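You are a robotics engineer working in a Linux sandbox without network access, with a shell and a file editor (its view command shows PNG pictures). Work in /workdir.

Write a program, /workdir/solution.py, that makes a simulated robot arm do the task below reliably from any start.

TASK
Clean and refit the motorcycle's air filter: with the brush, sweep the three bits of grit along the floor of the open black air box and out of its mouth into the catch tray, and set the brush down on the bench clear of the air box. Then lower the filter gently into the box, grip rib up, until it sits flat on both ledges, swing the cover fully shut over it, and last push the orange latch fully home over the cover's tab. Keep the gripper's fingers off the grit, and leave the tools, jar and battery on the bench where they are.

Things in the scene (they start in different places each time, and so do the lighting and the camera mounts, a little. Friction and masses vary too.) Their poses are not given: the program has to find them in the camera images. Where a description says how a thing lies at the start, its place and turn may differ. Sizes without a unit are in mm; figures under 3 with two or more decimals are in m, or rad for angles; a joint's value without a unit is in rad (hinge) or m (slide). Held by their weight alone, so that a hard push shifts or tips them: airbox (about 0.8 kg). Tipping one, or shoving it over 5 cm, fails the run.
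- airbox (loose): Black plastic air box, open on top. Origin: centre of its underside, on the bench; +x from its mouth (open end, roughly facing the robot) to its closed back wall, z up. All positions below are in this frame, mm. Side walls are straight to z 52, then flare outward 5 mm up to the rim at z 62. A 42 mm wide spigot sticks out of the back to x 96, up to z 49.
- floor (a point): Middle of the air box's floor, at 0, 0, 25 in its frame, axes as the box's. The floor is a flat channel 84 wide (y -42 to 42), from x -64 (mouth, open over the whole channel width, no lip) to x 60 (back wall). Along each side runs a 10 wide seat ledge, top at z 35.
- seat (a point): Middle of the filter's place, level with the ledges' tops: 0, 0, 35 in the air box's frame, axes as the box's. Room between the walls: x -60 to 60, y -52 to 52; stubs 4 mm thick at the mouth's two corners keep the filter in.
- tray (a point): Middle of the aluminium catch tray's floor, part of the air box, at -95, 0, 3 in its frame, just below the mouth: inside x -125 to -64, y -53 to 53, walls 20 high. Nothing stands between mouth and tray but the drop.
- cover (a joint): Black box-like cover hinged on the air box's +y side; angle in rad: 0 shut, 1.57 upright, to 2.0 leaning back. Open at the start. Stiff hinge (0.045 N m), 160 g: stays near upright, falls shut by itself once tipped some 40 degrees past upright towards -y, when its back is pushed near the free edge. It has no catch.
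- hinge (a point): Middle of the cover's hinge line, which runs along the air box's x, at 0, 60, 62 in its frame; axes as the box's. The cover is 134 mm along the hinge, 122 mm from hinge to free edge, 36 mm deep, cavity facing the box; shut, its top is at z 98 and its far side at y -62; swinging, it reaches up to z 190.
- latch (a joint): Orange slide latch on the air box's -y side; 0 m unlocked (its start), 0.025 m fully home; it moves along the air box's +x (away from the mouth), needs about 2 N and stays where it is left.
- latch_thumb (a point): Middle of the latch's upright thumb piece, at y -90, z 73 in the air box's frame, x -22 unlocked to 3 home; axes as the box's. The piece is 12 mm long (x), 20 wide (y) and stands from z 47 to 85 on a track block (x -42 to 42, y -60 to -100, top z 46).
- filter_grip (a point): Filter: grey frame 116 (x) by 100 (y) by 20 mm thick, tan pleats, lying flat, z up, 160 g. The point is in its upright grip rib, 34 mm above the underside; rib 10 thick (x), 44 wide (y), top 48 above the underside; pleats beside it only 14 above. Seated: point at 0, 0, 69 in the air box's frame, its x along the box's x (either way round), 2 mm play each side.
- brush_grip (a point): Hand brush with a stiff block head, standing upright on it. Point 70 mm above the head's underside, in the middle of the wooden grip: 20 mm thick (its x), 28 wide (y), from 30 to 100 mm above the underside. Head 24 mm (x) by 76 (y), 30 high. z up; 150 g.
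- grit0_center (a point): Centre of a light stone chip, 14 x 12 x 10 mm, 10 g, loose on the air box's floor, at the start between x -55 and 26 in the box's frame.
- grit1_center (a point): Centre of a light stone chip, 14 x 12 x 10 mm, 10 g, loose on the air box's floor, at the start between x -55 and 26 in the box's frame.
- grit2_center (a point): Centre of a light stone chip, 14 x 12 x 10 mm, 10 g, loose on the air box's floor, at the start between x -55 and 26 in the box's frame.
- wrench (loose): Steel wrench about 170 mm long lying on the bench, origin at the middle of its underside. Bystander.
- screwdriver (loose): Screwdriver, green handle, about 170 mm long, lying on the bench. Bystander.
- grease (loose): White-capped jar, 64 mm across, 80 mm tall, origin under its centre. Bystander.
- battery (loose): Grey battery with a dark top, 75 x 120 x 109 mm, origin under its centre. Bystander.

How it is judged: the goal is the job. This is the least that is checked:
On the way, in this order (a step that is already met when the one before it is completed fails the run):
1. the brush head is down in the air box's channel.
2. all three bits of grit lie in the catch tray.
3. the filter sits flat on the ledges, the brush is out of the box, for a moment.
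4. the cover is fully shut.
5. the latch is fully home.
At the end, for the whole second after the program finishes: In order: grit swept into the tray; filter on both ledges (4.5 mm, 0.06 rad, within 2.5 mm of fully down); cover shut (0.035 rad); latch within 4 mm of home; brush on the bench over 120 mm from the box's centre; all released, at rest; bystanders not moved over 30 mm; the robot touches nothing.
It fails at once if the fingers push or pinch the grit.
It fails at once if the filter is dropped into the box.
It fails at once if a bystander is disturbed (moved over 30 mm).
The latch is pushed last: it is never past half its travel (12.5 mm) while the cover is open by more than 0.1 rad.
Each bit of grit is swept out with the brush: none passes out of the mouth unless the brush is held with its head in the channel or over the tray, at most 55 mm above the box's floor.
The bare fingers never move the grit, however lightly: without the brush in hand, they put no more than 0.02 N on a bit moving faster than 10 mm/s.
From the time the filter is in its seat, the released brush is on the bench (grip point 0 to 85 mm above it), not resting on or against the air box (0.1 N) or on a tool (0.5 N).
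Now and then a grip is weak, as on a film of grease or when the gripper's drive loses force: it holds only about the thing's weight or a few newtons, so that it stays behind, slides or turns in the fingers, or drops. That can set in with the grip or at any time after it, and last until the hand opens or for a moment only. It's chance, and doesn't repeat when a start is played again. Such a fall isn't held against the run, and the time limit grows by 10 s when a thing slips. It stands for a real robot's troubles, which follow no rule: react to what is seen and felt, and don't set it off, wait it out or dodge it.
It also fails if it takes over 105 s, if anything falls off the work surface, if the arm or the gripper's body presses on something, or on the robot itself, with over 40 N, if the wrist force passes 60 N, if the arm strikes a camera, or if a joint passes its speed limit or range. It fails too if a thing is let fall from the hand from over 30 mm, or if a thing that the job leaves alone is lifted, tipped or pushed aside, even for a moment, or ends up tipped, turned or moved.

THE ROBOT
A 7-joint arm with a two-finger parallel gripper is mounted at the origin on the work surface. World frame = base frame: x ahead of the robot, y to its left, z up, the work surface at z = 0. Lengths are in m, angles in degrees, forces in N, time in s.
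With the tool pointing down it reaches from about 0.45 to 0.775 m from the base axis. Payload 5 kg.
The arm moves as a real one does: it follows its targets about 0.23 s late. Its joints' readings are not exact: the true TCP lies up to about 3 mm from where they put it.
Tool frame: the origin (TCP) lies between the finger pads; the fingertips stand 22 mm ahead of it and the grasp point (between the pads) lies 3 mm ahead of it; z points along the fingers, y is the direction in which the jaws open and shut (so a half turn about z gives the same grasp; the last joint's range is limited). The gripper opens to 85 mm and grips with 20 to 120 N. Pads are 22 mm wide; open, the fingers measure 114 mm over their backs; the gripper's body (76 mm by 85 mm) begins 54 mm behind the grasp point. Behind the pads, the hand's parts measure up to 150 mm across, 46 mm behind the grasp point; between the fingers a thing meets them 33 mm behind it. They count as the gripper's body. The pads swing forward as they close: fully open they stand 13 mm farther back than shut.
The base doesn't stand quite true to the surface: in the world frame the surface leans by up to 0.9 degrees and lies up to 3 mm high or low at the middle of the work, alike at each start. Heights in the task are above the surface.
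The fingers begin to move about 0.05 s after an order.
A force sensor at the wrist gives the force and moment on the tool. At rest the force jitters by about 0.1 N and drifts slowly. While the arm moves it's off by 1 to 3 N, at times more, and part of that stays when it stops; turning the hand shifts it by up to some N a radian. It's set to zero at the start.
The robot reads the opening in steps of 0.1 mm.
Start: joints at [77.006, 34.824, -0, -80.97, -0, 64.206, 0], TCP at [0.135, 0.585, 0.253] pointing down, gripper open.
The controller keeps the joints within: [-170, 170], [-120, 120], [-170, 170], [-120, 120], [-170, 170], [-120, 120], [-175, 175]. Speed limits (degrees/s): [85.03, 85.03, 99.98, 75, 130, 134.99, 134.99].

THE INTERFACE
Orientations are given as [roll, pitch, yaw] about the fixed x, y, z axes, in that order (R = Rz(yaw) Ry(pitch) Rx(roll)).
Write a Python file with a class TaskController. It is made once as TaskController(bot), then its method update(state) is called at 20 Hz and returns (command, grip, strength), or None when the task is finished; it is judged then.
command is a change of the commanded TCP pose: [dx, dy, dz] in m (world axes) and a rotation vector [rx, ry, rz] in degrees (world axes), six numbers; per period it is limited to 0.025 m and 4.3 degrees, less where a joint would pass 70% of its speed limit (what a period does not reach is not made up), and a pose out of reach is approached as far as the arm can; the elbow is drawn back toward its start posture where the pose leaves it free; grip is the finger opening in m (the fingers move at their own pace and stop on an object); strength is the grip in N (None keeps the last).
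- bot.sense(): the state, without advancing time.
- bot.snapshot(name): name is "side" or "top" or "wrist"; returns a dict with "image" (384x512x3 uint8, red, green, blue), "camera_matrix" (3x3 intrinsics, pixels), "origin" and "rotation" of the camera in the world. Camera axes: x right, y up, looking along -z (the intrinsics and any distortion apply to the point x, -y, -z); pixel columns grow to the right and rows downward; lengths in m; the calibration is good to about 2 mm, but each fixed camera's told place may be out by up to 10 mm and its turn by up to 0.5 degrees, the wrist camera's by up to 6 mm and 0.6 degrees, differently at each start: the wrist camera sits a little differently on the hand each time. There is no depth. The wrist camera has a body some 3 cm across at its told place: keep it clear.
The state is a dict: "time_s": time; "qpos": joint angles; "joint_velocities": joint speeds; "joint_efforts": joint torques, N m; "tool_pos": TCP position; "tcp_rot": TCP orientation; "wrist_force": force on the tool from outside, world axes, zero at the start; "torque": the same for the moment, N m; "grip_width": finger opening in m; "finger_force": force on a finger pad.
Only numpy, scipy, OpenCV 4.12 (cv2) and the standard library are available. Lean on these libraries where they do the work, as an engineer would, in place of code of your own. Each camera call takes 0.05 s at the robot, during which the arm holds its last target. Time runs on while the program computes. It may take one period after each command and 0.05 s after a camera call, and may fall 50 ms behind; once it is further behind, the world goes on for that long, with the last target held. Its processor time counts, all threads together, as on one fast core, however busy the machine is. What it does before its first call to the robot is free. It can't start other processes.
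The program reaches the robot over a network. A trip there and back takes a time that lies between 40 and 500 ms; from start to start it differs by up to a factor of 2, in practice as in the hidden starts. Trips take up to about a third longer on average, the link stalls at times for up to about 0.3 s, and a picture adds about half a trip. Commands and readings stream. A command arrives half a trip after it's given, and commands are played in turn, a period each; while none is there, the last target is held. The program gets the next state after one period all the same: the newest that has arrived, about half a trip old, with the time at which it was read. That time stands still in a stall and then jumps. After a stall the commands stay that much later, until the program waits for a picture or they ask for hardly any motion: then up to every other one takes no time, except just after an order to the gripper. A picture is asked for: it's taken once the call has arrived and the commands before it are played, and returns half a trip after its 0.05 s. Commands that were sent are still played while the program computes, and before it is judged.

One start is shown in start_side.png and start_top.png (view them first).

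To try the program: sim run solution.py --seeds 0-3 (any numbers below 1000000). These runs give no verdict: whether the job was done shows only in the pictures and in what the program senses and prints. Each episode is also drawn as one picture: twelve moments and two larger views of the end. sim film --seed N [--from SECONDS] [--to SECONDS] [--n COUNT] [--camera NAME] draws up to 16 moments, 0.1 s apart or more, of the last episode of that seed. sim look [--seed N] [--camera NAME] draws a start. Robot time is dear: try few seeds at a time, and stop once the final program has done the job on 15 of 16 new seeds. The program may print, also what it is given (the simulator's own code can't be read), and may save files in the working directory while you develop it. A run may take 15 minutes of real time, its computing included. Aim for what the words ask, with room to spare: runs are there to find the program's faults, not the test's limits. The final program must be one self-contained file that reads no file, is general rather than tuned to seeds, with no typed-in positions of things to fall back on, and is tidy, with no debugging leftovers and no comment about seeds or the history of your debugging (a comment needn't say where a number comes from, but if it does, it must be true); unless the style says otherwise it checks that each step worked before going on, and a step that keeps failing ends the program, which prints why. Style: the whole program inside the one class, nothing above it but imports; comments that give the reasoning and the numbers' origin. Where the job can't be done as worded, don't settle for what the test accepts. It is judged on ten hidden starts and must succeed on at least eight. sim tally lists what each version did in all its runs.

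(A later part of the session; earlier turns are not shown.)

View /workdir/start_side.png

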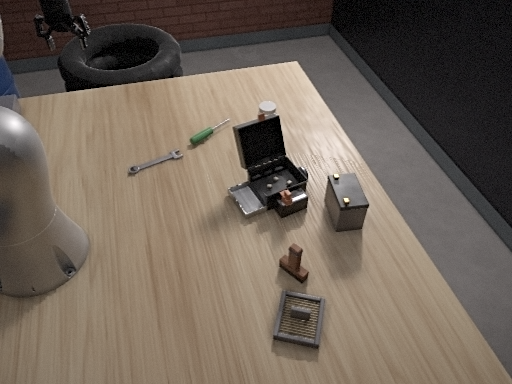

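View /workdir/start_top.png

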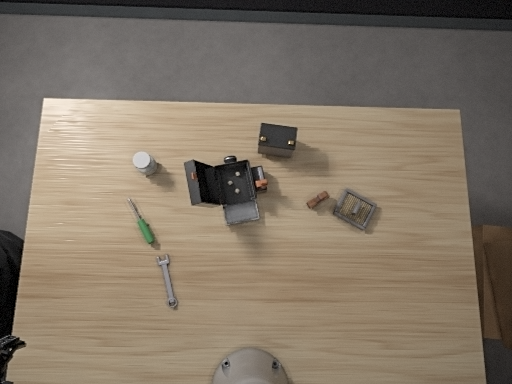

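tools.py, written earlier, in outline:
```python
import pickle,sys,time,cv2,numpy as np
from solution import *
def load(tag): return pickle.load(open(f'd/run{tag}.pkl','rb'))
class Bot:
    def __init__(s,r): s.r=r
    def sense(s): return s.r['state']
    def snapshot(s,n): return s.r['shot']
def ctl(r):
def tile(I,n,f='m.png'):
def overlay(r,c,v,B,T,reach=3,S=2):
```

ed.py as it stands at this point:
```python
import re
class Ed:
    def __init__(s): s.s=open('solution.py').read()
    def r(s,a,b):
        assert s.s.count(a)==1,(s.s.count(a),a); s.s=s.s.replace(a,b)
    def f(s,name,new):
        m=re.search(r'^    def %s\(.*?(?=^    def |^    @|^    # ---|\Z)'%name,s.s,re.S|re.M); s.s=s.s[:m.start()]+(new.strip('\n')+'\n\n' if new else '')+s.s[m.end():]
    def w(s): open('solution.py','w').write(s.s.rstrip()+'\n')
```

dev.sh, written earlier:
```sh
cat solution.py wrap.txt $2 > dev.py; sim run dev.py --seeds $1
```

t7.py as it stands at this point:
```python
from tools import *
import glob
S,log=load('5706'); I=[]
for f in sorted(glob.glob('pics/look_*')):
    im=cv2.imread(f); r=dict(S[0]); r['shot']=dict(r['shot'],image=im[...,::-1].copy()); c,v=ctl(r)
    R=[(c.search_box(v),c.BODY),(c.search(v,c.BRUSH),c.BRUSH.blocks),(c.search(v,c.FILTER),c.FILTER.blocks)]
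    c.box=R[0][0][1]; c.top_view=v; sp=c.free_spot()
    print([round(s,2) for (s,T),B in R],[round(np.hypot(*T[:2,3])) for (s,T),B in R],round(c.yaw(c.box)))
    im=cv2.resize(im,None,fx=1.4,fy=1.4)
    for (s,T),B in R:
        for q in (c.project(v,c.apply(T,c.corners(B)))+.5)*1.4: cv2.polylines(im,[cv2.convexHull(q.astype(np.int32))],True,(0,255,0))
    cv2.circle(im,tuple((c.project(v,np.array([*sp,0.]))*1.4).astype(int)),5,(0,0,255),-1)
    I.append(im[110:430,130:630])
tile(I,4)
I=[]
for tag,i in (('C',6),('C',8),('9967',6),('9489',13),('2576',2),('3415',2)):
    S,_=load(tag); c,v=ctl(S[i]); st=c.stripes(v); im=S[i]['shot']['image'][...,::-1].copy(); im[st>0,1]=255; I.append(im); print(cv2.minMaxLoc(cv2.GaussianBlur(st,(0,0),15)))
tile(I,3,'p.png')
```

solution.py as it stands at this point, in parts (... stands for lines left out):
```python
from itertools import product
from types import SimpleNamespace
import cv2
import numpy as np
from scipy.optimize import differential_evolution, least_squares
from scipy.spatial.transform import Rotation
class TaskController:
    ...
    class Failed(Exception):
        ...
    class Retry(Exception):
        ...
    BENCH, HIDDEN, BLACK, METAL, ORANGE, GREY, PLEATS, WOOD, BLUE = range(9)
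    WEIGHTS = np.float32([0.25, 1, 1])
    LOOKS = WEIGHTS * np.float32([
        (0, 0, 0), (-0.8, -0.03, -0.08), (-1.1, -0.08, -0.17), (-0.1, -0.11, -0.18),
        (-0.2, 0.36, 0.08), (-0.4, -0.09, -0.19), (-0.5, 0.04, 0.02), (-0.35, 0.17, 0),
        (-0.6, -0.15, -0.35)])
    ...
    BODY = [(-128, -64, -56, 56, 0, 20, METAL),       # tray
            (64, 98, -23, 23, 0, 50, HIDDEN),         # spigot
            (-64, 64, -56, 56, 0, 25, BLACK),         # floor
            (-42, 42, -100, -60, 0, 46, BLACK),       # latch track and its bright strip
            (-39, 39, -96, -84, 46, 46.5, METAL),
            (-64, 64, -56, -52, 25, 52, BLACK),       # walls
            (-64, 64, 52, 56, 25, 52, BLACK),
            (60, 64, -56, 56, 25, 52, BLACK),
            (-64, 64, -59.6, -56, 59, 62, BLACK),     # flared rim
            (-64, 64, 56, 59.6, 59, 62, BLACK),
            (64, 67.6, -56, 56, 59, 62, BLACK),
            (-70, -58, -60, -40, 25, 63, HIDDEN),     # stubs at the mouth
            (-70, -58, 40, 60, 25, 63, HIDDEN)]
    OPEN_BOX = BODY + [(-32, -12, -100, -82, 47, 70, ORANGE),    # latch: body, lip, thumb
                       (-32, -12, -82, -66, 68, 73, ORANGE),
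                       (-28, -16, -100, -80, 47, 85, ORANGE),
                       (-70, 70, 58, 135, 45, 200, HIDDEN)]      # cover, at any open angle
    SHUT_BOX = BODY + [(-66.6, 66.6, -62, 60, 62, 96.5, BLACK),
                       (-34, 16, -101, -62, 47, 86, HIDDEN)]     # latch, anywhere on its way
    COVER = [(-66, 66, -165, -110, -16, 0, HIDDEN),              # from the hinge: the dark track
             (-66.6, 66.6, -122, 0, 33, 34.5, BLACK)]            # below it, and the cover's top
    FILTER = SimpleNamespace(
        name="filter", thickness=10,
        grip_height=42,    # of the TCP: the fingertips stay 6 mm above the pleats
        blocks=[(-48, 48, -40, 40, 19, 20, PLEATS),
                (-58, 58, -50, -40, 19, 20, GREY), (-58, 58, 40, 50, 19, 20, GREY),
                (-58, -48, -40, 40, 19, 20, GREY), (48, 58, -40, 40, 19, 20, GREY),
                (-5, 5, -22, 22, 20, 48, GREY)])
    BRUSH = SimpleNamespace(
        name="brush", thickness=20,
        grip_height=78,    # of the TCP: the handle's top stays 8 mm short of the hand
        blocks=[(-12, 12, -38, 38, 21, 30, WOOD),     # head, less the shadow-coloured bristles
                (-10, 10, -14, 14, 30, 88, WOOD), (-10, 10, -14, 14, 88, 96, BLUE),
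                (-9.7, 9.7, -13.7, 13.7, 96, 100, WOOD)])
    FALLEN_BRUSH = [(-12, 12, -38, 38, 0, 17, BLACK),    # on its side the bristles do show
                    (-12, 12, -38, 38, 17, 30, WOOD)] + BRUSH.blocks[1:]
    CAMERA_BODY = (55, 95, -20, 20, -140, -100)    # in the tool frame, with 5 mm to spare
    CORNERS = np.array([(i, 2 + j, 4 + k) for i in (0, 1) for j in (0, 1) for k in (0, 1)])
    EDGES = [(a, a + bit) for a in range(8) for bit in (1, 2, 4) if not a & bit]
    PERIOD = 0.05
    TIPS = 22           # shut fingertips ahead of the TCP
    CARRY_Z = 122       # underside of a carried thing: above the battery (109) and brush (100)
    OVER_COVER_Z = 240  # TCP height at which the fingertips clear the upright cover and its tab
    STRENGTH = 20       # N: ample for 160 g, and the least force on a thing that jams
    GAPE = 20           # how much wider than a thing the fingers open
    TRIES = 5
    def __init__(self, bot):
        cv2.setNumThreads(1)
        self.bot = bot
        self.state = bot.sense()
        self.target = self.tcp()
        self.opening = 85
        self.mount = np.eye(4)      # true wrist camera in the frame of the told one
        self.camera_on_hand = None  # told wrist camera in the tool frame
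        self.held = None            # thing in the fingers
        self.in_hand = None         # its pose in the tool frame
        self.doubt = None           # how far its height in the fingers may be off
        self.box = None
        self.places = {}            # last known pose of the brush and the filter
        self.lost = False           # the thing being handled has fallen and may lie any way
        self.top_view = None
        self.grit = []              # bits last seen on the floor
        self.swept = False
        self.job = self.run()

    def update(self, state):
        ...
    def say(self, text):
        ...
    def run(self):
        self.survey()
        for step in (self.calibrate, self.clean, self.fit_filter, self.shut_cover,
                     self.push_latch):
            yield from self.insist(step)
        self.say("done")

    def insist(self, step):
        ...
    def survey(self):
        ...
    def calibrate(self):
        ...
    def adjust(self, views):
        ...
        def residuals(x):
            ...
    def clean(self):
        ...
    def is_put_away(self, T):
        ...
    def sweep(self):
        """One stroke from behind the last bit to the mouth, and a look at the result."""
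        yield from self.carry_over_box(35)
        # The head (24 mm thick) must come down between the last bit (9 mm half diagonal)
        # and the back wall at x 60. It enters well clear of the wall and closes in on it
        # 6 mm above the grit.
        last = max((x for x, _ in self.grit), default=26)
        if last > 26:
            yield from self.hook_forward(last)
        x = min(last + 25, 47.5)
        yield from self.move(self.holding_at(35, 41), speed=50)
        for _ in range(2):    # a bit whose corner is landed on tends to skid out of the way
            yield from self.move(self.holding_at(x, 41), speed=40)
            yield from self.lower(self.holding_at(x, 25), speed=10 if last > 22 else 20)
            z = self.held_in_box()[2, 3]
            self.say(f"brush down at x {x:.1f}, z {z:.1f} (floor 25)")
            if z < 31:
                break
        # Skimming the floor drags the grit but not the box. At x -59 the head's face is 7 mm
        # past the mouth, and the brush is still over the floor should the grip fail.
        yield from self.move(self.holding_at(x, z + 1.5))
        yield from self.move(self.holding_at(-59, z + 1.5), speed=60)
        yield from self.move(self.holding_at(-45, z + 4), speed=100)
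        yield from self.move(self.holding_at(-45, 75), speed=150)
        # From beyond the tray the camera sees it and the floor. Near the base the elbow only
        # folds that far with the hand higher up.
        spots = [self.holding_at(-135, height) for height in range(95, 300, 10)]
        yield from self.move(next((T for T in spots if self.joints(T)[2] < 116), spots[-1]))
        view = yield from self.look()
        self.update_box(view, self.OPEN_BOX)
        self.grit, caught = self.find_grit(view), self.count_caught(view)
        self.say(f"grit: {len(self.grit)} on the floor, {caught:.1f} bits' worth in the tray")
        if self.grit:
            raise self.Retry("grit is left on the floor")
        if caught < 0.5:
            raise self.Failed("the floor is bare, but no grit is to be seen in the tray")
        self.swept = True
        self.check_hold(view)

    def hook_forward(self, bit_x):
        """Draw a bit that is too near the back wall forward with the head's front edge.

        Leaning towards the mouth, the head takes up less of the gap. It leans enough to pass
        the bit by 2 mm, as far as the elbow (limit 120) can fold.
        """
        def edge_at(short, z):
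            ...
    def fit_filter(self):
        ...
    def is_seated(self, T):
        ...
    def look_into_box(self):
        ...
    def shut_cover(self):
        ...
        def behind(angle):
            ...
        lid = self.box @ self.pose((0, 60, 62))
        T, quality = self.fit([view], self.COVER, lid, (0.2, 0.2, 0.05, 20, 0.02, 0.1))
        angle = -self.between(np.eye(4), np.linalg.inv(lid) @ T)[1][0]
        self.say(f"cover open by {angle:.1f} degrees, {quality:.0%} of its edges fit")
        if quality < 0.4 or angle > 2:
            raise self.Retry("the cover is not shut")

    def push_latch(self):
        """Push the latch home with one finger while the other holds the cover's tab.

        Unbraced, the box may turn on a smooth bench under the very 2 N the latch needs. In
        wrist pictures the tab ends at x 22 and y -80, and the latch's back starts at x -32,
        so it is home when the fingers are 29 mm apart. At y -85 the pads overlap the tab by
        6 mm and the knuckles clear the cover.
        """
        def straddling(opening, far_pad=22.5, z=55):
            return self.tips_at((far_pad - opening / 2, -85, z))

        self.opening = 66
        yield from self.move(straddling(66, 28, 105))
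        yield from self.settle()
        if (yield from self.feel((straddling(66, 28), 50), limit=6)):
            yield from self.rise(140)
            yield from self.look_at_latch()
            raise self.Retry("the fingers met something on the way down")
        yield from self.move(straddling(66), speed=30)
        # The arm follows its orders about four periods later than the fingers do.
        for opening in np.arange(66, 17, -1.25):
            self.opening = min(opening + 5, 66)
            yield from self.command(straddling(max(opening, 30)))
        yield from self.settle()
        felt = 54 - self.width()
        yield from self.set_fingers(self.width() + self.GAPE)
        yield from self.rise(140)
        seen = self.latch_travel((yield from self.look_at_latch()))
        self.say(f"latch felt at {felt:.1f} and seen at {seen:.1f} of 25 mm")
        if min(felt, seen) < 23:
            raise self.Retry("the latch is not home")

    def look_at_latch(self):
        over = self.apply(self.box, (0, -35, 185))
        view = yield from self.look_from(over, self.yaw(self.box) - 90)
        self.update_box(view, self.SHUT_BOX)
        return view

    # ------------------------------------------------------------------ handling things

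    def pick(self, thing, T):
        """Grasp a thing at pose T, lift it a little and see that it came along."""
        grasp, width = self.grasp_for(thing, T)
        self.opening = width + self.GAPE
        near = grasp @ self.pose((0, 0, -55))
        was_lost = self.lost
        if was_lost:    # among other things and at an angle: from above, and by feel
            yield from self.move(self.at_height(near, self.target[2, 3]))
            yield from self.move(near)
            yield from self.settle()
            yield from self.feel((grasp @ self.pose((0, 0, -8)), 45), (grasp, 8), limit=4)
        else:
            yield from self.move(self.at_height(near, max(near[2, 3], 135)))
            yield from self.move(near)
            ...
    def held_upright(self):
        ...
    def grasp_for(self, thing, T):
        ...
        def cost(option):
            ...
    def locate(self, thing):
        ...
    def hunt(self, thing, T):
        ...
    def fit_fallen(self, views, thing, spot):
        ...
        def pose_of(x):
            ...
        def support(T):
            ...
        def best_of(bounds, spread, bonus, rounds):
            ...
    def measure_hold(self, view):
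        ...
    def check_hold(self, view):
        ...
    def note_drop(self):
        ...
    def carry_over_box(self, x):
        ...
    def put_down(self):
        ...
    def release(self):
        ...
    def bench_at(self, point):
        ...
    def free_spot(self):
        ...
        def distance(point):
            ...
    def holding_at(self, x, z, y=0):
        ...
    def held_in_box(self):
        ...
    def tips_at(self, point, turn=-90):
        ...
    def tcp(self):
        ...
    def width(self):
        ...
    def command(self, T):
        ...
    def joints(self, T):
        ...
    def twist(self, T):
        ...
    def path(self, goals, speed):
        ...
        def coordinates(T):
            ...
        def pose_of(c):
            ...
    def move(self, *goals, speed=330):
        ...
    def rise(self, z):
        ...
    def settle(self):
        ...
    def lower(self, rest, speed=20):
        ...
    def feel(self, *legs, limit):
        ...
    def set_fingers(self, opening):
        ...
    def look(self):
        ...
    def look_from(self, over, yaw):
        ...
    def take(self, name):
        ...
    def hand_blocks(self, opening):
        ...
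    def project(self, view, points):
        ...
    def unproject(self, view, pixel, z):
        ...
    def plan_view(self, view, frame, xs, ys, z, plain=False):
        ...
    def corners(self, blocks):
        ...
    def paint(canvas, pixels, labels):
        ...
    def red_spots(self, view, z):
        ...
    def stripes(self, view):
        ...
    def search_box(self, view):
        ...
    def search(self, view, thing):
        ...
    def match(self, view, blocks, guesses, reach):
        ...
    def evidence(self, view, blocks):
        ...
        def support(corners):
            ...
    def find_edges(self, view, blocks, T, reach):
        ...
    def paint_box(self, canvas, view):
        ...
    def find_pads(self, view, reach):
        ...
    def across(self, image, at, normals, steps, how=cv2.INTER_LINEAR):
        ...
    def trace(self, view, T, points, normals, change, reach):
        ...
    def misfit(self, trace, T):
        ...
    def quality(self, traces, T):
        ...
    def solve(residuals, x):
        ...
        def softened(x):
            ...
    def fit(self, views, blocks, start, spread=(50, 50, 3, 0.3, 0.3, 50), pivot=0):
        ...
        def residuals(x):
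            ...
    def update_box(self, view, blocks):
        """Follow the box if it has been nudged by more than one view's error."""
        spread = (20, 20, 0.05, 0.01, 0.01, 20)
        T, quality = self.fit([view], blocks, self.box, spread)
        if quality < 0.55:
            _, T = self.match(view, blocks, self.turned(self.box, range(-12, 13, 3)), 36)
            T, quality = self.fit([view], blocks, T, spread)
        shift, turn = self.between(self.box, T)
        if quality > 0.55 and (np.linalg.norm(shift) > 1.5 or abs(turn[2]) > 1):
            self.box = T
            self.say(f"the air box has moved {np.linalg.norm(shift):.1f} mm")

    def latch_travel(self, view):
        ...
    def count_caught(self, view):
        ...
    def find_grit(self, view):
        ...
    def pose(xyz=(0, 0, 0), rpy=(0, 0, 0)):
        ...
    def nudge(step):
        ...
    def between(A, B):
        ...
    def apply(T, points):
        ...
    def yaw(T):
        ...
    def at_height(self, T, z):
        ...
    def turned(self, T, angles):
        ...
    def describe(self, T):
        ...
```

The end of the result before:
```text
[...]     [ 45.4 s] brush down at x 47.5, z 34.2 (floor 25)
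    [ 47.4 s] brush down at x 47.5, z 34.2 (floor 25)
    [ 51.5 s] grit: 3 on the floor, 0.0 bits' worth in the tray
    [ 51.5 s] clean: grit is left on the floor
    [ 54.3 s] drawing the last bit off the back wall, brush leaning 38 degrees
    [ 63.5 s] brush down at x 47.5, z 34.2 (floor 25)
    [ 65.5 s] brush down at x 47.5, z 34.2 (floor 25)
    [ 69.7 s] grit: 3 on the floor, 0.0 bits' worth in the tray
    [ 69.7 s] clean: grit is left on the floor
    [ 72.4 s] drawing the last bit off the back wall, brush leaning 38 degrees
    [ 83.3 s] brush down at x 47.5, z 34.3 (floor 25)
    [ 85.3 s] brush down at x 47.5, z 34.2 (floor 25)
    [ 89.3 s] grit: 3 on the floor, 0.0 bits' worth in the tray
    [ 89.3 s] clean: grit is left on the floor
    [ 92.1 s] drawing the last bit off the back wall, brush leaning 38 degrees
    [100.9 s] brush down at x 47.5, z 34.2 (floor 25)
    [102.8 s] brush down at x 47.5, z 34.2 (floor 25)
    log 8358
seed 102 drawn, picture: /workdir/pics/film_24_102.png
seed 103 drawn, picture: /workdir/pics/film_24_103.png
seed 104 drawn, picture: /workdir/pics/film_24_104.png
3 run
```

```bash
cd /workdir; python3 -c "
from tools import *
I=[]
for tag in ('7607','7264'):
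    S,log=load(tag)
    for r in S[-2:]:
        c,v=ctl(r); a=c.latch_travel(v); B=c.box; c.box,q=c.fit([v],c.SHUT_BOX,c.box,(20,20,.05,.01,.01,20)); print(a,c.latch_travel(v),c.describe(np.linalg.inv(B)@c.box),q)
        xs=np.arange(-40,40,.25); a=c.plan_view(v,c.box,xs,np.arange(-76,-70),70,True)[...,1].mean(0); m=a>(a.max()+a.min())/2*.8; print(xs[1:][m[1:]!=m[:-1]])
    I.append(r['shot']['image'][...,::-1])
    t1=r['state']['time_s']
    for st,T,o in log[::3]:
        if t1-4.3<st['time_s']<t1-1.3: print(st['time_s'],c.apply(np.linalg.inv(B),st['tool_pos']*1000),st['wrist_force'],round(st['grip_width']*1000,1),round(st['finger_force'],1))
S,log=load('8358'); I+=[S[3]['shot']['image'][...,::-1],S[7]['shot']['image'][...,::-1]]; c,v=ctl(S[7]); print(c.find_grit(v))
tile([cv2.resize(i,None,fx=1.7,fy=1.7) for i in I],2)
for st,T,o in log[::3]:
    if 21<st['time_s']<24.5 or 27.3<st['time_s']<28.1:
        H=np.linalg.inv(S[7]['box'])@c.pose(st['tool_pos']*1000,st['tcp_rot'])@S[7]['in_hand']
        print(st['time_s'],c.apply(H,[(12,0,0),(-12,0,0)]).ravel(),st['wrist_force'],st['qpos'][[2,3,5]])
"
```

View /workdir/m.png

```text
-0.25 0.0 (-0.2, -0.0, 0.0), yaw 0.0, tilt 0 0.9635036496350365
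[-32.75 -11.     0.5   22.75]
23.125 21.75 (0.2, -0.1, 0.0), yaw 0.7, tilt 0 0.9562043795620438
[-10.25  22.5 ]
57.725 [ -5.03 -85.    78.1 ] [-0.22  0.21 -0.09] 66.0 0.0
57.875 [ -5.03 -85.    77.3 ] [-0.12 -0.33 -0.15] 66.0 0.0
58.025 [ -5.78 -84.99  77.07] [ 0.15  0.01 -0.13] 66.0 0.0
58.175 [ -8.07 -84.98  77.  ] [ 0.   -0.    0.11] 66.0 0.0
58.325 [ -9.54 -85.    77.01] [0.07 0.09 0.13] 66.0 0.0
58.475 [ -9.02 -85.03  77.01] [ 0.32 -0.02 -0.26] 64.9 0.0
58.625 [ -7.55 -85.01  77.  ] [-0.21 -0.24 -0.17] 61.1 0.0
58.775 [ -5.78 -85.    77.  ] [-0.46 -0.2  -0.33] 57.3 0.0
58.925 [ -3.94 -85.    77.  ] [-0.66 -0.07 -0.05] 53.6 0.0
59.075 [ -2.16 -85.01  77.  ] [-1.89  0.37  1.92] 49.8 1.0
59.225 [ -0.32 -85.03  77.  ] [-2.36  0.17  1.91] 46.1 1.0
59.375 [  1.56 -85.01  77.01] [-2.2   0.28  1.67] 42.4 1.0
59.525 [  3.43 -85.    77.01] [-1.83  0.56  1.86] 38.6 1.0
59.675 [  5.3  -85.    77.01] [-2.43  0.38  1.79] 34.8 1.0
59.825 [  6.68 -85.    77.  ] [-2.06  0.1   1.63] 31.1 1.0
59.975 [  7.18 -85.    77.  ] [-2.07  0.35  1.3 ] 27.3 1.0
60.125 [  7.33 -85.    77.01] [-1.84  0.24  1.76] 23.5 1.0
60.275 [  7.45 -85.    77.01] [-0.08  0.1  -0.23] 27.0 0.0
60.425 [  7.49 -85.    77.  ] [-0.26  0.13 -0.2 ] 44.7 0.0
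60.575 [  7.49 -85.    77.  ] [-0.12  0.2  -0.18] 44.8 0.0
0.0 0.25 (-0.3, -0.3, 0.0), yaw 0.1, tilt 0 0.9078014184397163
[-32.75 -10.5    0.75  22.5 ]
23.75 23.375 (-0.1, -0.2, 0.0), yaw 0.4, tilt 0 0.9323308270676691
[-9.75 23.  ]
61.7667 [ -5.02 -84.99  77.46] [-1.37  0.21 -0.29] 66.0 0.0
61.9167 [ -5.35 -84.99  77.12] [-1.31  0.31 -0.05] 66.0 0.0
62.0667 [ -7.24 -85.    77.02] [-1.21  0.16 -0.31] 66.0 0.0
62.2167 [ -9.28 -85.    77.  ] [-1.62  0.17 -0.37] 66.0 0.0
62.3667 [ -9.37 -84.99  77.  ] [-1.09  0.28 -0.59] 66.0 0.0
62.5167 [ -8.09 -84.99  77.  ] [-1.33  0.19 -0.49] 62.3 0.0
62.6667 [ -6.39 -85.    77.  ] [-1.3   0.05 -0.95] 58.6 0.0
62.8083 [ -4.67 -85.    77.  ] [-1.63  0.18 -0.59] 54.9 0.0
62.925 [ -3.22 -85.    76.99] [-2.12 -0.19 -0.43] 52.3 0.0
63.1167 [ -0.97 -85.01  77.  ] [-3.51 -0.4   1.36] 47.4 1.0
63.2667 [  0.78 -85.02  77.  ] [-3.45 -0.14  1.25] 43.8 1.0
63.4167 [  2.6  -85.02  77.  ] [-3.23 -0.05  1.38] 40.0 1.0
63.5667 [  4.47 -85.02  77.  ] [-3.57 -0.26  1.25] 36.3 1.0
63.7167 [  6.19 -85.02  77.  ] [-3.66 -0.35  0.8 ] 32.5 1.0
63.8667 [  7.02 -85.01  77.  ] [-3.12 -0.66  1.15] 28.7 1.0
64.0167 [  7.27 -85.01  77.  ] [-3.08 -0.6   1.27] 25.0 1.0
64.1667 [  7.35 -85.02  77.  ] [-3.16 -0.6   1.15] 22.2 1.0
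64.3167 [  7.48 -85.    77.  ] [-1.2   0.27 -0.67] 39.3 0.0
64.4667 [  7.49 -85.    76.99] [-1.17 -0.17 -0.66] 45.0 0.0
64.6167 [  7.43 -85.    77.61] [-1.38  0.54 -2.22] 45.0 0.0
[array([-9.93, -8.48]), array([-40.41,   4.88]), array([39.91, 19.47])]
21.0583 [37.07  0.02 40.82 55.98  0.02 55.6 ] [-0.36  0.19 -1.63] [ -31.37 -102.63    1.67]
21.2083 [39.82 -0.02 40.23 58.74 -0.02 55.01] [-0.64  0.32 -1.81] [ -31.14 -102.21    1.78]
21.2417 [40.13 -0.02 40.17 59.04 -0.02 54.95] [-0.72  0.23 -1.6 ] [ -31.12 -102.16    1.8 ]
21.5083 [40.99 -0.   40.01 59.9  -0.   54.79] [-1.01  0.06 -1.59] [ -31.06 -102.03    1.84]
21.6583 [41.06  0.   40.   59.97  0.   54.78] [-1.07  0.34 -1.81] [ -31.06 -102.02    1.84]
21.8083 [41.08  0.02 39.91 59.99  0.02 54.68] [-0.96  0.26 -1.31] [ -31.07 -102.01    1.83]
21.9583 [41.09  0.02 39.25 60.    0.02 54.03] [-0.83  0.14 -1.32] [ -31.08 -102.      1.77]
22.1083 [41.08  0.01 38.08 60.    0.01 52.86] [-0.85 -0.18 -1.81] [ -31.08 -101.99    1.66]
22.2583 [41.08  0.01 36.73 60.    0.01 51.5 ] [-0.78  0.43 -1.43] [ -31.08 -101.97    1.53]
22.4083 [41.09  0.   35.32 60.    0.   50.09] [-1.15  0.53 -1.16] [ -31.08 -101.95    1.39]
22.5583 [41.09 -0.   33.89 60.   -0.   48.67] [-1.07 -0.1  -1.43] [ -31.08 -101.93    1.26]
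22.7083 [41.51  0.17 32.93 60.41  0.16 47.72] [-3.08 -0.55 11.35] [ -31.09 -101.89    1.09]
22.8583 [42.19  0.49 32.31 61.06  0.47 47.13] [-3.8  -1.18 21.79] [ -31.11 -101.85    0.91]
23.0083 [42.28  0.57 32.29 61.15  0.55 47.11] [-1.5  -0.59 16.15] [ -31.12 -101.84    0.89]
23.1583 [41.16  0.4  33.04 60.05  0.39 47.85] [ 1.17 -0.47  5.18] [ -31.16 -101.97    1.01]
23.3083 [38.63  0.15 33.27 57.53  0.14 48.06] [ 0.18 -0.32  2.8 ] [ -31.33 -102.33    0.95]
23.45 [35.58  0.14 33.35 54.49  0.13 48.13] [-0.41  0.09  1.39] [ -31.57 -102.79    0.78]
23.6083 [31.98  0.06 33.22 50.89  0.06 48.  ] [-0.7   0.44 -1.34] [ -31.83 -103.32    0.58]
23.7583 [29.93 -0.02 33.92 48.85 -0.02 48.69] [-0.36  0.5  -1.98] [ -31.99 -103.62    0.55]
23.9083 [29.33 -0.   38.57 48.24  0.   53.34] [-0.18 -0.   -1.22] [ -32.13 -103.78    0.95]
24.05 [28.98  0.08 42.37 47.99  0.08 57.02] [-1.65  0.36 -1.27] [ -31.71 -103.6     1.84]
24.2083 [28.24  0.02 41.9  47.97  0.02 55.56] [-0.83  0.93 -2.22] [ -27.84 -101.48    6.12]
24.3583 [27.85 -0.2  40.44 48.68 -0.22 52.38] [-1.51  0.88 -1.75] [-21.54 -97.42  13.43]
27.3583 [35.54  0.02 35.32 59.54  0.02 35.33] [-1.19  0.23 -1.28] [ -1.07 -60.44  61.22]
27.5083 [35.7  -0.02 34.16 59.7  -0.02 34.16] [-3.25 -1.72 12.41] [ -1.02 -60.44  61.11]
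27.6583 [36.09 -0.05 33.66 60.09 -0.05 33.69] [-7.99 -4.62 34.6 ] [ -0.97 -60.41  61.05]
27.8083 [36.22 -0.1  33.58 60.22 -0.11 33.61] [-8.05 -4.4  31.01] [ -0.93 -60.4   61.04]
27.95 [35.77 -0.02 34.45 59.77 -0.03 34.46] [-0.92  0.23 -1.92] [ -0.87 -60.43  61.13]
```

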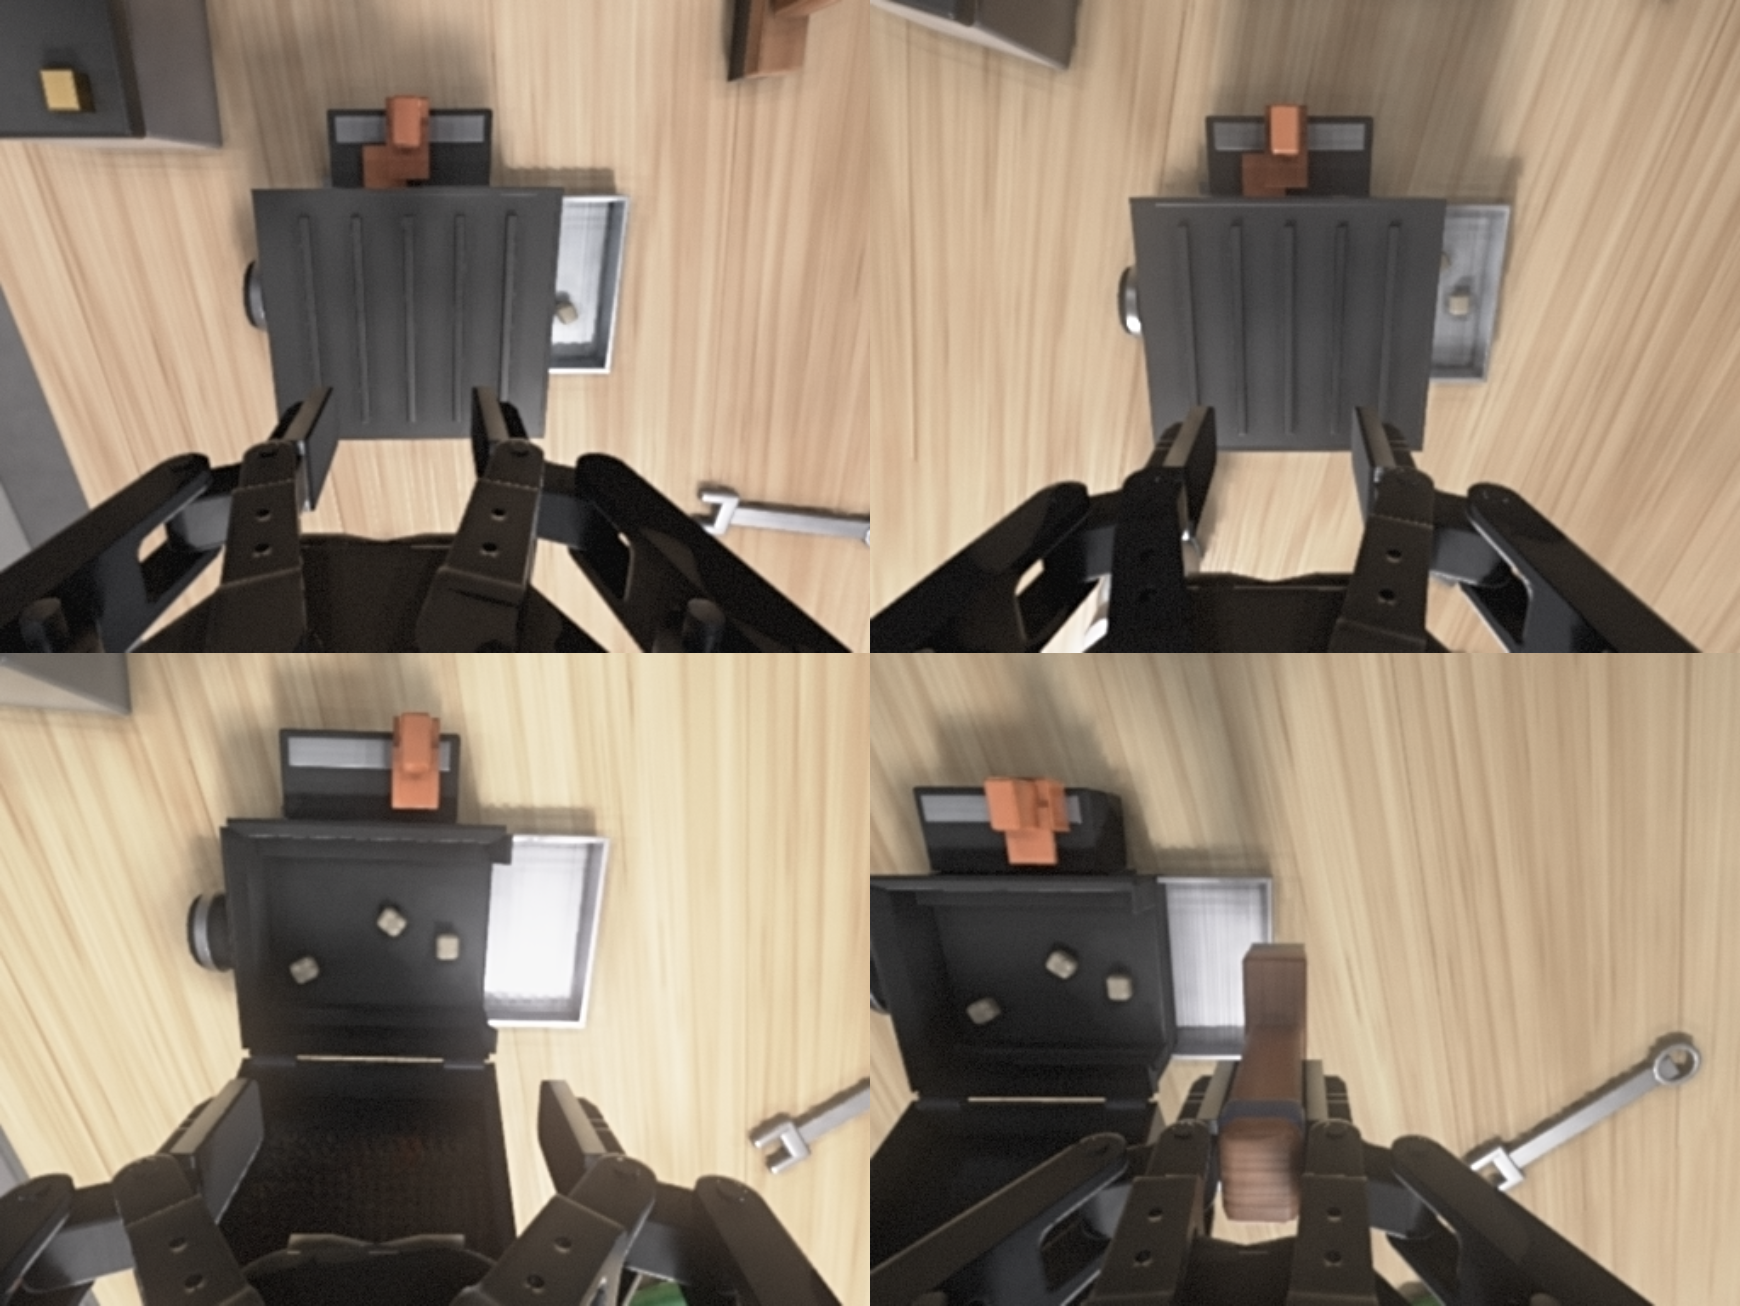

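```bash
cd /workdir; python3 -c "
from tools import *
import glob
S,log=load('5706'); o=[]
for f in sorted(glob.glob('pics/look_*')):
    r=dict(S[0]); r['shot']=dict(r['shot'],image=cv2.imread(f)[...,::-1].copy()); c,v=ctl(r); c.box=c.search_box(v)[1]
    o.append(sorted(round(x) for x,y in c.find_grit(v)))
print(sorted(o,key=lambda a:a[-1:]))"
python3 - <<'E'
from ed import *
e=Ed()
e.f('hook_forward','''
    def draw_forward(self, bit_x):
        """Draw a bit forward that lies too near the back wall for the head to get behind it.

        The brush leans towards the wall, as far as the arm's reach allows, so that its
        underside slopes up towards the mouth. Laid on the bit, that slope pushes it along
        where a level underside would only slide over it.
        """
        def heel_at(short, z):
            # The underside's back edge, `short` of where the head meets the wall's top at z 52.
            x = 59.5 - (52 - 28) * np.tan(np.radians(lean)) - short
            return (self.box @ self.pose((x, 0, z), (0, lean, 0)) @ np.linalg.inv(self.box)
                    @ self.holding_at(-12, 0))

        lean = 20 if bit_x < 39 else 14
        while lean > 8 and self.joints(heel_at(0, 42))[2] < 20:
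            lean -= 1
        self.say(f"drawing a bit forward from x {bit_x:.0f}, brush leaning {lean} degrees")
        slope = np.tan(np.radians(lean))
        touch_z = 35 - max(59.5 - 24 * slope - (bit_x + 8), 0) * slope    # the bit's top is at 35
        yield from self.move(heel_at(12, 60))
        yield from self.settle()
        yield from self.move(heel_at(12, 40), heel_at(0, 40), speed=50)
        yield from self.lower(heel_at(0, touch_z))
        stroke = self.pose((12 - bit_x) * self.box[:3, 0]) @ self.target
        yield from self.feel((stroke, 15), limit=5)
        yield from self.move(self.pose((0, 0, 12)) @ self.target)
        yield from self.move(self.holding_at(-30, 70))
        self.grit = self.find_grit((yield from self.look()))
        yield from self.move(self.holding_at(35, 60))

    def last_bit(self):
        """x of the rearmost bit in sight; with none, the farthest the head can get behind."""
        return max((x for x, _ in self.grit), default=self.LAST_X)
''')
e.r('''        # The head (24 mm thick) must come down between the last bit (9 mm half diagonal)
        # and the back wall at x 60. It enters well clear of the wall and closes in on it
        # 6 mm above the grit.
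        last = max((x for x, _ in self.grit), default=26)
        if last > 26:
            yield from self.hook_forward(last)
''','''        if self.last_bit() > self.LAST_X:
            yield from self.draw_forward(self.last_bit())
        last = self.last_bit()
        if last > self.LAST_X:
            raise self.Retry(f"a bit at x {last:.0f} leaves no room for the brush behind it")
        # The head enters well clear of the back wall and moves back 6 mm above the grit, until
        # it is 4 mm behind the last bit or at the wall.
''')
e.r("    TRIES = 5","    LAST_X = 26         # back wall (60) less the head (24), a bit's half diagonal (9) and 1 spare\n    TRIES = 5")
e.r("speed=10 if last > 22 else 20","speed=6 if last > 23 else 20")
e.f('push_latch','''
    def push_latch(self):
        if self.travel < 17.5:    # any less, and the open fingers cannot span latch and cover
            yield from self.slide_latch()
        else:
            yield from self.squeeze_latch()
        yield from self.rise(140)
        self.travel = self.latch_travel((yield from self.look_at_latch()))
        self.say(f"latch at {self.travel:.1f} of 25 mm")
        if self.travel < 23.8:    # the reading is good to about 1 mm
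            raise self.Retry("the latch is not home")

    def slide_latch(self):
        """Push the thumb piece's back from x -28 to 1 mm past its stop at -3, with one pad.

        The pad sinks as it goes, so that its friction holds the box down on the bench.
        """
        def pad_at(x, z):
            return self.tips_at((x + self.opening / 2, -92, z))

        self.opening = 50
        yield from self.move(pad_at(-35, 105))
        yield from self.move(pad_at(-35, 72), speed=100)
        yield from self.settle()
        yield from self.feel((pad_at(-2, 57), 25), limit=9)
        yield from self.move(pad_at(-10, 60), speed=60)

    def squeeze_latch(self):
        """Finish the push with the other finger braced on the cover's back face, at x 67.

        On a smooth bench the box may turn under the very 2 N the latch needs. With the jaws
        8 degrees askew, one pad overlaps the thumb piece by 8 mm and the other the cover by
        6 mm; the latch is then home at an opening of 74 mm.
        """
        def spanning(travel, z):
            return self.tips_at(((travel - 28 + 67) / 2, -72, z), -82)

        self.opening = 85
        yield from self.move(spanning(self.travel, 95))
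        yield from self.settle()
        if not (yield from self.feel((spanning(self.travel, 80), 10),
                                     (spanning(self.travel, 62), 10), limit=4)):
            for share in np.linspace(0, 1, 24):
                self.opening = 85 - 13 * share
                yield from self.command(spanning(self.travel + (25 - self.travel) * share, 62))
            for _ in range(10):
                yield from self.command(self.target)
            yield from self.set_fingers(85)
''')
e.r("""(yield from self.feel((spanning(self.travel, 80), 10),
                                     (spanning(self.travel, 62), 10), limit=4))""","(yield from self.feel((spanning(self.travel, 62), 10), limit=4))")
e.r("        self.swept = False\n","        self.swept = False\n        self.travel = 0             # of the latch, as last seen\n")
e.r("self.update_box(view, self.SHUT_BOX)","self.update_box(view, self.SHUT_BOX, ignore=0)")
e.r('''blocks):
        """Follow the box if it has been nudged by more than one view's error."""''','''blocks, ignore=1.5):
        """Follow the box if it has been nudged; shifts within one view's error are ignored."""''')
e.r('''        if quality > 0.55 and (np.linalg.norm(shift) > 1.5 or abs(turn[2]) > 1):
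            self.box = T
            self.say(f"the air box has moved {np.linalg.norm(shift):.1f} mm")
''','''        moved = max(np.linalg.norm(shift), 85 * abs(np.radians(turn[2])))    # at its corners
        if quality > 0.55 and moved > ignore:
            self.box = T
            self.say(f"the air box has moved {moved:.1f} mm")
''')
e.w()
E
sh dev.sh 102; sh dev.sh 104; sh dev.sh 2
```

```text
[[], [], [], [-34, -12], [-42, 5], [-41, -20, 11], [-40, -18, 11], [-45, -19, 11], [-41, 8, 11], [-34, 12], [-40, -16, 16], [-47, -9, 18], [-42, -13, 18], [-40, -24, 20], [-42, 9, 23], [22, 24], [-42, 29], [-41, -16, 30], [-43, 30], [31], [-36, -18, 35], [-14, 37], [-37, 17, 39], [-46, -11, 45]]
seed 102: ran (62.23 s, 1.37 s of it while the program computed)
  peaks (forces smoothed over 0.04 s; joint_speed as a share of its limit): {'wrist_N': 18.32, 'joint_speed': 0.59}
  printed:
    [  8.2 s] air box at (678.5, 29.2, 2.2), yaw -7.1, tilt 1, 87% of its edges fit; grit at x [-11, -38, 14]
    [ 10.8 s] brush at (450.5, -282.0, 6.4), yaw 28.7, tilt 0, 77% of its edges fit
    [ 22.3 s] brush down at x 38.6, z 25.2 (floor 25)
    [ 26.3 s] grit: 0 on the floor, 3.2 bits' worth in the tray
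    [ 34.7 s] brush at (469.5, -105.0, 3.0), yaw -1.4, tilt 1, 88% of its edges fit
    [ 36.4 s] filter at (598.6, -166.7, 2.1), yaw -26.2, tilt 0, 89% of its edges fit
    [ 48.2 s] filter down at z 34.5 (ledges 35)
    [ 49.8 s] filter seen in the box at (-0.5, -0.4, 35.8), yaw 0.6, tilt 0, 92% of its edges fit
    [ 55.1 s] the air box has moved 0.2 mm
    [ 55.1 s] cover open by 0.8 degrees, 78% of its edges fit
    [ 60.7 s] the air box has moved 0.3 mm
    [ 60.7 s] latch at 24.0 of 25 mm
    [ 60.7 s] done
    log 7607
seed 102 drawn, picture: /workdir/pics/film_25_102.png
1 run
seed 104: ran (77.13 s, 1.13 s of it while the program computed)
  peaks (forces smoothed over 0.04 s; joint_speed as a share of its limit): {'wrist_N': 11.03, 'joint_speed': 0.59}
  printed:
    [  7.4 s] air box at (655.3, 119.9, 1.6), yaw -13.0, tilt 0, 85% of its edges fit; grit at x [-10, -41, 39]
    [ 10.0 s] brush at (625.1, -326.5, 3.7), yaw 141.5, tilt 1, 83% of its edges fit
    [ 16.9 s] drawing a bit forward from x 39, brush leaning 14 degrees
    [ 31.2 s] brush down at x 37.9, z 25.3 (floor 25)
    [ 35.1 s] grit: 0 on the floor, 2.1 bits' worth in the tray
    [ 43.6 s] brush at (514.5, -49.5, 2.2), yaw -174.3, tilt 0, 80% of its edges fit
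    [ 45.6 s] filter at (441.4, -227.8, 1.2), yaw -116.6, tilt 0, 96% of its edges fit
    [ 48.9 s] the filter slid 11 mm and turned -0 degrees
    [ 50.2 s] fit_filter: weak grip: put the filter back to take a new one
    [ 51.4 s] filter at (441.9, -227.2, 1.2), yaw -116.1, tilt 0, 94% of its edges fit
    [ 63.0 s] filter down at z 35.6 (ledges 35)
    [ 64.6 s] filter seen in the box at (-0.7, 0.1, 36.1), yaw 0.3, tilt 0, 97% of its edges fit
    [ 70.1 s] the air box has moved 0.2 mm
    [ 70.1 s] cover open by 0.9 degrees, 80% of its edges fit
    [ 75.5 s] the air box has moved 0.3 mm
    [ 75.5 s] latch at 23.9 of 25 mm
    [ 75.5 s] done
    log 8358
seed 104 drawn, picture: /workdir/pics/film_26_104.png
1 run
seed 2: ran (95.69 s, 2.33 s of it while the program computed)
  peaks (forces smoothed over 0.04 s; joint_speed as a share of its limit): {'wrist_N': 16.88, 'joint_speed': 0.61}
  printed:
    [  8.0 s] air box at (613.5, 11.1, 1.3), yaw -14.3, tilt 1, 87% of its edges fit; grit at x [-17, 30, -39]
    [ 10.8 s] brush at (419.7, -388.6, 6.8), yaw 21.1, tilt 0, 81% of its edges fit
    [ 14.2 s] the brush slid 6 mm and turned 1 degrees
    [ 16.0 s] clean: weak grip: put the brush back to take a new one
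    [ 17.2 s] brush at (416.3, -386.2, 5.4), yaw 20.9, tilt 1, 79% of its edges fit
    [ 20.7 s] the brush slid 19 mm and turned 2 degrees
    [ 21.9 s] clean: weak grip: put the brush back to take a new one
    [ 23.1 s] brush at (415.8, -386.3, 4.8), yaw 21.7, tilt 1, 84% of its edges fit
    [ 27.6 s] clean: the brush slipped out of the fingers
    [ 32.0 s] brush at (408.9, -370.9, 1.2), yaw -158.3, tilt 0, 75% of its edges fit
    [ 43.8 s] drawing a bit forward from x 30, brush leaning 20 degrees
    [ 55.9 s] brush down at x 37.1, z 27.4 (floor 25)
    [ 59.8 s] grit: 0 on the floor, 3.3 bits' worth in the tray
    [ 67.0 s] brush at (464.4, -159.7, 3.4), yaw 172.3, tilt 1, 84% of its edges fit
    [ 68.8 s] filter at (553.6, -303.4, 2.4), yaw 38.0, tilt 0, 86% of its edges fit
    [ 81.3 s] filter down at z 34.4 (ledges 35)
    [ 83.0 s] filter seen in the box at (-0.4, -0.6, 35.9), yaw 0.3, tilt 0, 88% of its edges fit
    [ 88.4 s] the air box has moved 0.2 mm
    [ 88.4 s] cover open by 1.2 degrees, 77% of its edges fit
    [ 94.0 s] the air box has moved 0.1 mm
    [ 94.0 s] latch at 24.8 of 25 mm
    [ 94.0 s] done
    log 2576
seed 2 drawn, picture: /workdir/pics/film_27_2.png
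1 run
```

```bash
cd /workdir; python3 -c "
from tools import *
S,log=load('2576')
for st,T,o in log[::2]:
    if 13.2<st['time_s']<14.2 or 19.7<st['time_s']<20.7 or 25.6<st['time_s']<27.7: print(st['time_s'],round(st['tool_pos'][2]*1000),st['wrist_force'],round(st['grip_width']*1000,1),round(st['finger_force'],1))
import glob
S,log=load('5706')
for s,f in zip(range(20,44),sorted(glob.glob('pics/look_*'),key=lambda f:int(f[10:-4]))):
    r=dict(S[0]); r['shot']=dict(r['shot'],image=cv2.imread(f)[...,::-1].copy()); c,v=ctl(r); c.box=c.search_box(v)[1]
    g=[round(x) for x,y in c.find_grit(v)]
    if g and max(g)>34: print(s,g)
"
```

```text
13.3 85 [-1.    0.21  2.61] 19.8 22.5
13.4 85 [-0.92  0.08  3.04] 19.8 22.5
13.5 85 [-0.9   0.14  2.89] 19.8 22.5
13.6 85 [-1.   -0.06  2.33] 19.8 22.5
13.7 86 [-1.11 -0.44 -2.65] 19.8 22.0
13.8 90 [-1.2  -0.38 -1.94] 19.8 22.0
13.9 95 [-0.72  0.23 -0.89] 19.8 22.0
14.0 98 [-1.37 -0.26 -1.72] 19.8 22.0
14.0917 99 [-0.67 -0.12 -1.71] 19.8 22.0
19.7417 84 [-1.    0.47  3.07] 19.8 22.4
19.85 84 [-0.98  0.27  2.97] 19.8 22.4
19.95 83 [-0.66 -0.18  0.42] 19.9 7.0
20.0417 83 [-0.89 -0.09  0.22] 19.9 4.4
20.15 84 [-0.69  0.11 -1.42] 19.9 4.2
20.25 88 [-0.59  0.2  -1.  ] 19.9 4.2
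20.3417 92 [-0.91 -0.73 -0.06] 19.9 3.9
20.45 96 [-1.38 -0.1   0.27] 19.9 3.4
20.55 97 [-1.29 -0.15 -0.46] 19.9 3.5
20.6417 98 [-1.25  0.12 -0.48] 19.9 4.3
25.7 83 [-1.1   0.55  2.6 ] 19.8 23.3
25.7917 83 [-1.06  0.5   2.62] 19.8 23.3
25.9 83 [-0.8   0.37  2.57] 19.8 23.3
26.0 83 [-0.9  0.  -2.6] 19.8 22.8
26.1 87 [-1.26 -0.45 -1.62] 19.8 22.8
26.2 92 [-1.26  0.08 -1.82] 19.8 22.8
26.3 95 [-1.53 -0.08 -1.74] 19.8 22.8
26.3917 96 [-1.35 -0.13 -1.76] 19.8 22.8
26.5 97 [-1.21  0.1  -1.93] 19.8 22.8
26.9417 98 [-1.41 -0.18 -2.13] 19.8 21.4
27.0417 98 [-1.33 -0.35 -1.97] 19.8 21.4
27.1417 98 [-1.25 -0.14 -3.27] 19.8 21.4
27.2417 103 [-0.91  0.11 -5.65] 19.8 21.4
27.3417 117 [-1.99  0.38 -3.72] 19.8 21.4
27.4417 139 [-2.25  0.09 -3.4 ] 19.6 19.6
27.5417 165 [-1.08  0.21 -0.97] 19.1 19.4
27.6417 185 [-1.55 -1.37  1.09] 4.0 0.0
24 [17, -37, 39]
27 [35, -36, -18]
29 [-46, -11, 45]
40 [37, -14]
```

```bash
cd /workdir; python3 - <<'E'
from ed import *
e=Ed()
a=e.s.index("        The brush leans towards the wall, as far"); b=e.s.index("        yield from self.move(heel_at(12, 60))")
e.s=e.s[:a]+'''        The brush leans towards the wall, so that its underside slopes up from its back edge,
        the heel, towards the mouth. Laid on the bit, that slope pushes it along where a level
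        underside would only slide over it.
        """
        def heel_x():
            # The heel may sink below the bit's top (z 35) by 20 mm of slope; from there the
            # head's back must still clear the wall, which is straight up to z 52.
            slope = np.tan(np.radians(lean))
            return 59.5 - (52 - 35 + 20 * slope) * slope

        def heel_at(short, z):
            return (self.box @ self.pose((heel_x() - short, 0, z), (0, lean, 0))
                    @ np.linalg.inv(self.box) @ self.holding_at(-12, 0))

        lean = 20    # less if the heel would miss the bit's back or the elbow straighten out
        while lean > 8 and (heel_x() < bit_x + 11 or self.joints(heel_at(0, 42))[2] < 20):
            lean -= 1
        self.say(f"drawing a bit forward from x {bit_x:.0f}, brush leaning {lean} degrees")
        touch_z = 35 - max(heel_x() - (bit_x + 8), 0) * np.tan(np.radians(lean))
'''+e.s[b:]
e.r('''        if abs(slide) > 5 or abs(turn) > 5:    # firm grips read up to 4 mm and 2.5 degrees
''','''        # Firm grips read up to 3 degrees, and up to 6 mm for the slim brush, 2 for the filter.
        if abs(slide) > (8 if self.held is self.BRUSH else 5) or abs(turn) > 5:
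''')
e.r('''            self.say(f"the air box has moved {moved:.1f} mm")
''','''            if moved > 1.5:
                self.say(f"the air box has moved {moved:.1f} mm")
''')
e.r("to 1 mm past its stop","to 2 mm past its stop"); e.r("pad_at(-2, 57)","pad_at(-1, 57)")
e.r("< 23.8:","< 23.5:")
e.r('''    def push_latch(self):
''','''    def push_latch(self):
        """Push the latch, braced if an earlier push left it short, and see how far it went."""
''')
e.w()
E
cat > f4.txt <<'E'
    def feel(s,*legs,limit):
        if limit==9: legs=[(s.pose(-7.5*s.box[:3,0])@legs[0][0],25)]
        return (yield from Base.feel(s,*legs,limit=limit))
E
sh dev.sh 29 f4.txt; sh dev.sh 102 f4.txt; python3 -c "
from tools import *
S,log=load('7607'); r=S[-1]; c,v=ctl(r); t1=r['state']['time_s']
for st,T,o in log[::3]:
    if t1-4.3<st['time_s']<t1-1.3: print(st['time_s'],c.apply(np.linalg.inv(c.box),st['tool_pos']*1000),st['wrist_force'],round(st['grip_width']*1000,1),round(st['finger_force'],1))"
```

```text
seed 29: ran (83.08 s, 1.27 s of it while the program computed)
  peaks (forces smoothed over 0.04 s; joint_speed as a share of its limit): {'wrist_N': 22.19, 'joint_speed': 0.6}
  printed:
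    [  7.7 s] air box at (651.0, 151.4, 1.1), yaw -8.2, tilt 0, 85% of its edges fit; grit at x [-45, -12, 44]
    [ 11.0 s] brush at (406.6, -379.8, 5.3), yaw 170.1, tilt 1, 84% of its edges fit
    [ 18.7 s] drawing a bit forward from x 44, brush leaning 11 degrees
    [ 33.7 s] brush down at x 37.3, z 24.7 (floor 25)
    [ 37.7 s] grit: 0 on the floor, 2.4 bits' worth in the tray
    [ 46.3 s] brush at (524.6, -30.1, 4.6), yaw -172.5, tilt 0, 86% of its edges fit
    [ 48.5 s] filter at (641.1, -241.6, 3.3), yaw -82.6, tilt 0, 81% of its edges fit
    [ 60.6 s] filter down at z 34.7 (ledges 35)
    [ 62.2 s] filter seen in the box at (-0.6, -0.2, 36.3), yaw 0.4, tilt 0, 97% of its edges fit
    [ 67.5 s] cover open by 1.0 degrees, 84% of its edges fit
    [ 72.9 s] latch at 18.9 of 25 mm
    [ 72.9 s] push_latch: the latch is not home
    [ 81.5 s] latch at 24.5 of 25 mm
    [ 81.5 s] done
    log 5294
seed 29 drawn, picture: /workdir/pics/film_28_29.png
1 run
seed 102: ran (70.73 s, 1.37 s of it while the program computed)
  peaks (forces smoothed over 0.04 s; joint_speed as a share of its limit): {'wrist_N': 20.71, 'joint_speed': 0.59}
  printed:
    [  8.2 s] air box at (678.5, 29.2, 2.2), yaw -7.1, tilt 1, 88% of its edges fit; grit at x [-11, -38, 14]
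    [ 10.8 s] brush at (450.5, -281.9, 6.7), yaw 28.7, tilt 0, 78% of its edges fit
    [ 22.3 s] brush down at x 38.6, z 25.2 (floor 25)
    [ 26.3 s] grit: 0 on the floor, 3.2 bits' worth in the tray
    [ 34.8 s] brush at (469.4, -105.0, 3.2), yaw -1.3, tilt 1, 91% of its edges fit
    [ 36.5 s] filter at (598.6, -166.7, 2.0), yaw -26.2, tilt 0, 91% of its edges fit
    [ 48.3 s] filter down at z 34.4 (ledges 35)
    [ 49.9 s] filter seen in the box at (-0.6, -0.4, 35.8), yaw 0.6, tilt 0, 92% of its edges fit
    [ 55.2 s] cover open by 0.8 degrees, 78% of its edges fit
    [ 60.5 s] latch at 18.2 of 25 mm
    [ 60.5 s] push_latch: the latch is not home
    [ 69.2 s] latch at 24.2 of 25 mm
    [ 69.2 s] done
    log 7607
seed 102 drawn, picture: /workdir/pics/film_29_102.png
1 run
65.025 [ 28.62 -72.01  90.41] [-0.31  0.09  0.17] 85.0 0.0
65.175 [ 28.62 -72.    88.93] [ 0.14 -0.09  0.18] 85.0 0.0
65.325 [ 28.62 -72.01  87.45] [ 0.15  0.58 -0.22] 85.0 0.0
65.475 [ 28.62 -72.    85.98] [-0.14  0.1  -0.34] 85.0 0.0
65.625 [ 28.61 -72.01  84.77] [ 0.16  0.26 -0.15] 85.0 0.0
65.775 [ 28.61 -72.    84.23] [ 0.2   0.09 -0.25] 85.0 0.0
65.925 [ 28.62 -72.    84.06] [ 0.03 -0.1  -0.04] 85.0 0.0
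66.075 [ 28.71 -72.    84.01] [ 0.09 -0.2  -0.08] 83.3 0.0
66.225 [ 29.03 -72.    84.  ] [-0.03  0.12 -0.07] 81.6 0.0
66.375 [ 29.38 -72.02  84.  ] [-2.1   0.17  2.03] 79.9 1.0
66.525 [ 29.96 -72.01  84.15] [-0.3  -0.15  4.  ] 78.3 1.8
66.675 [ 30.66 -71.98  84.33] [ 1.67 -0.01  5.45] 76.6 2.7
66.825 [ 31.37 -71.96  84.51] [ 3.54 -0.09  6.94] 75.0 3.8
66.975 [ 31.9  -71.97  84.62] [ 2.94  0.21 10.93] 73.3 6.9
67.125 [ 32.19 -71.93  84.87] [-1.84  1.18 18.63] 72.4 17.2
67.275 [ 32.28 -71.93  84.85] [-4.18  1.33 19.74] 72.4 16.7
67.425 [ 32.33 -71.92  84.85] [-4.44  1.44 19.82] 72.4 16.5
67.575 [ 32.33 -71.92  84.85] [-4.6   1.49 20.02] 72.4 16.5
67.725 [ 32.   -72.    84.03] [ 0.02  0.3  -0.26] 84.9 0.0
```

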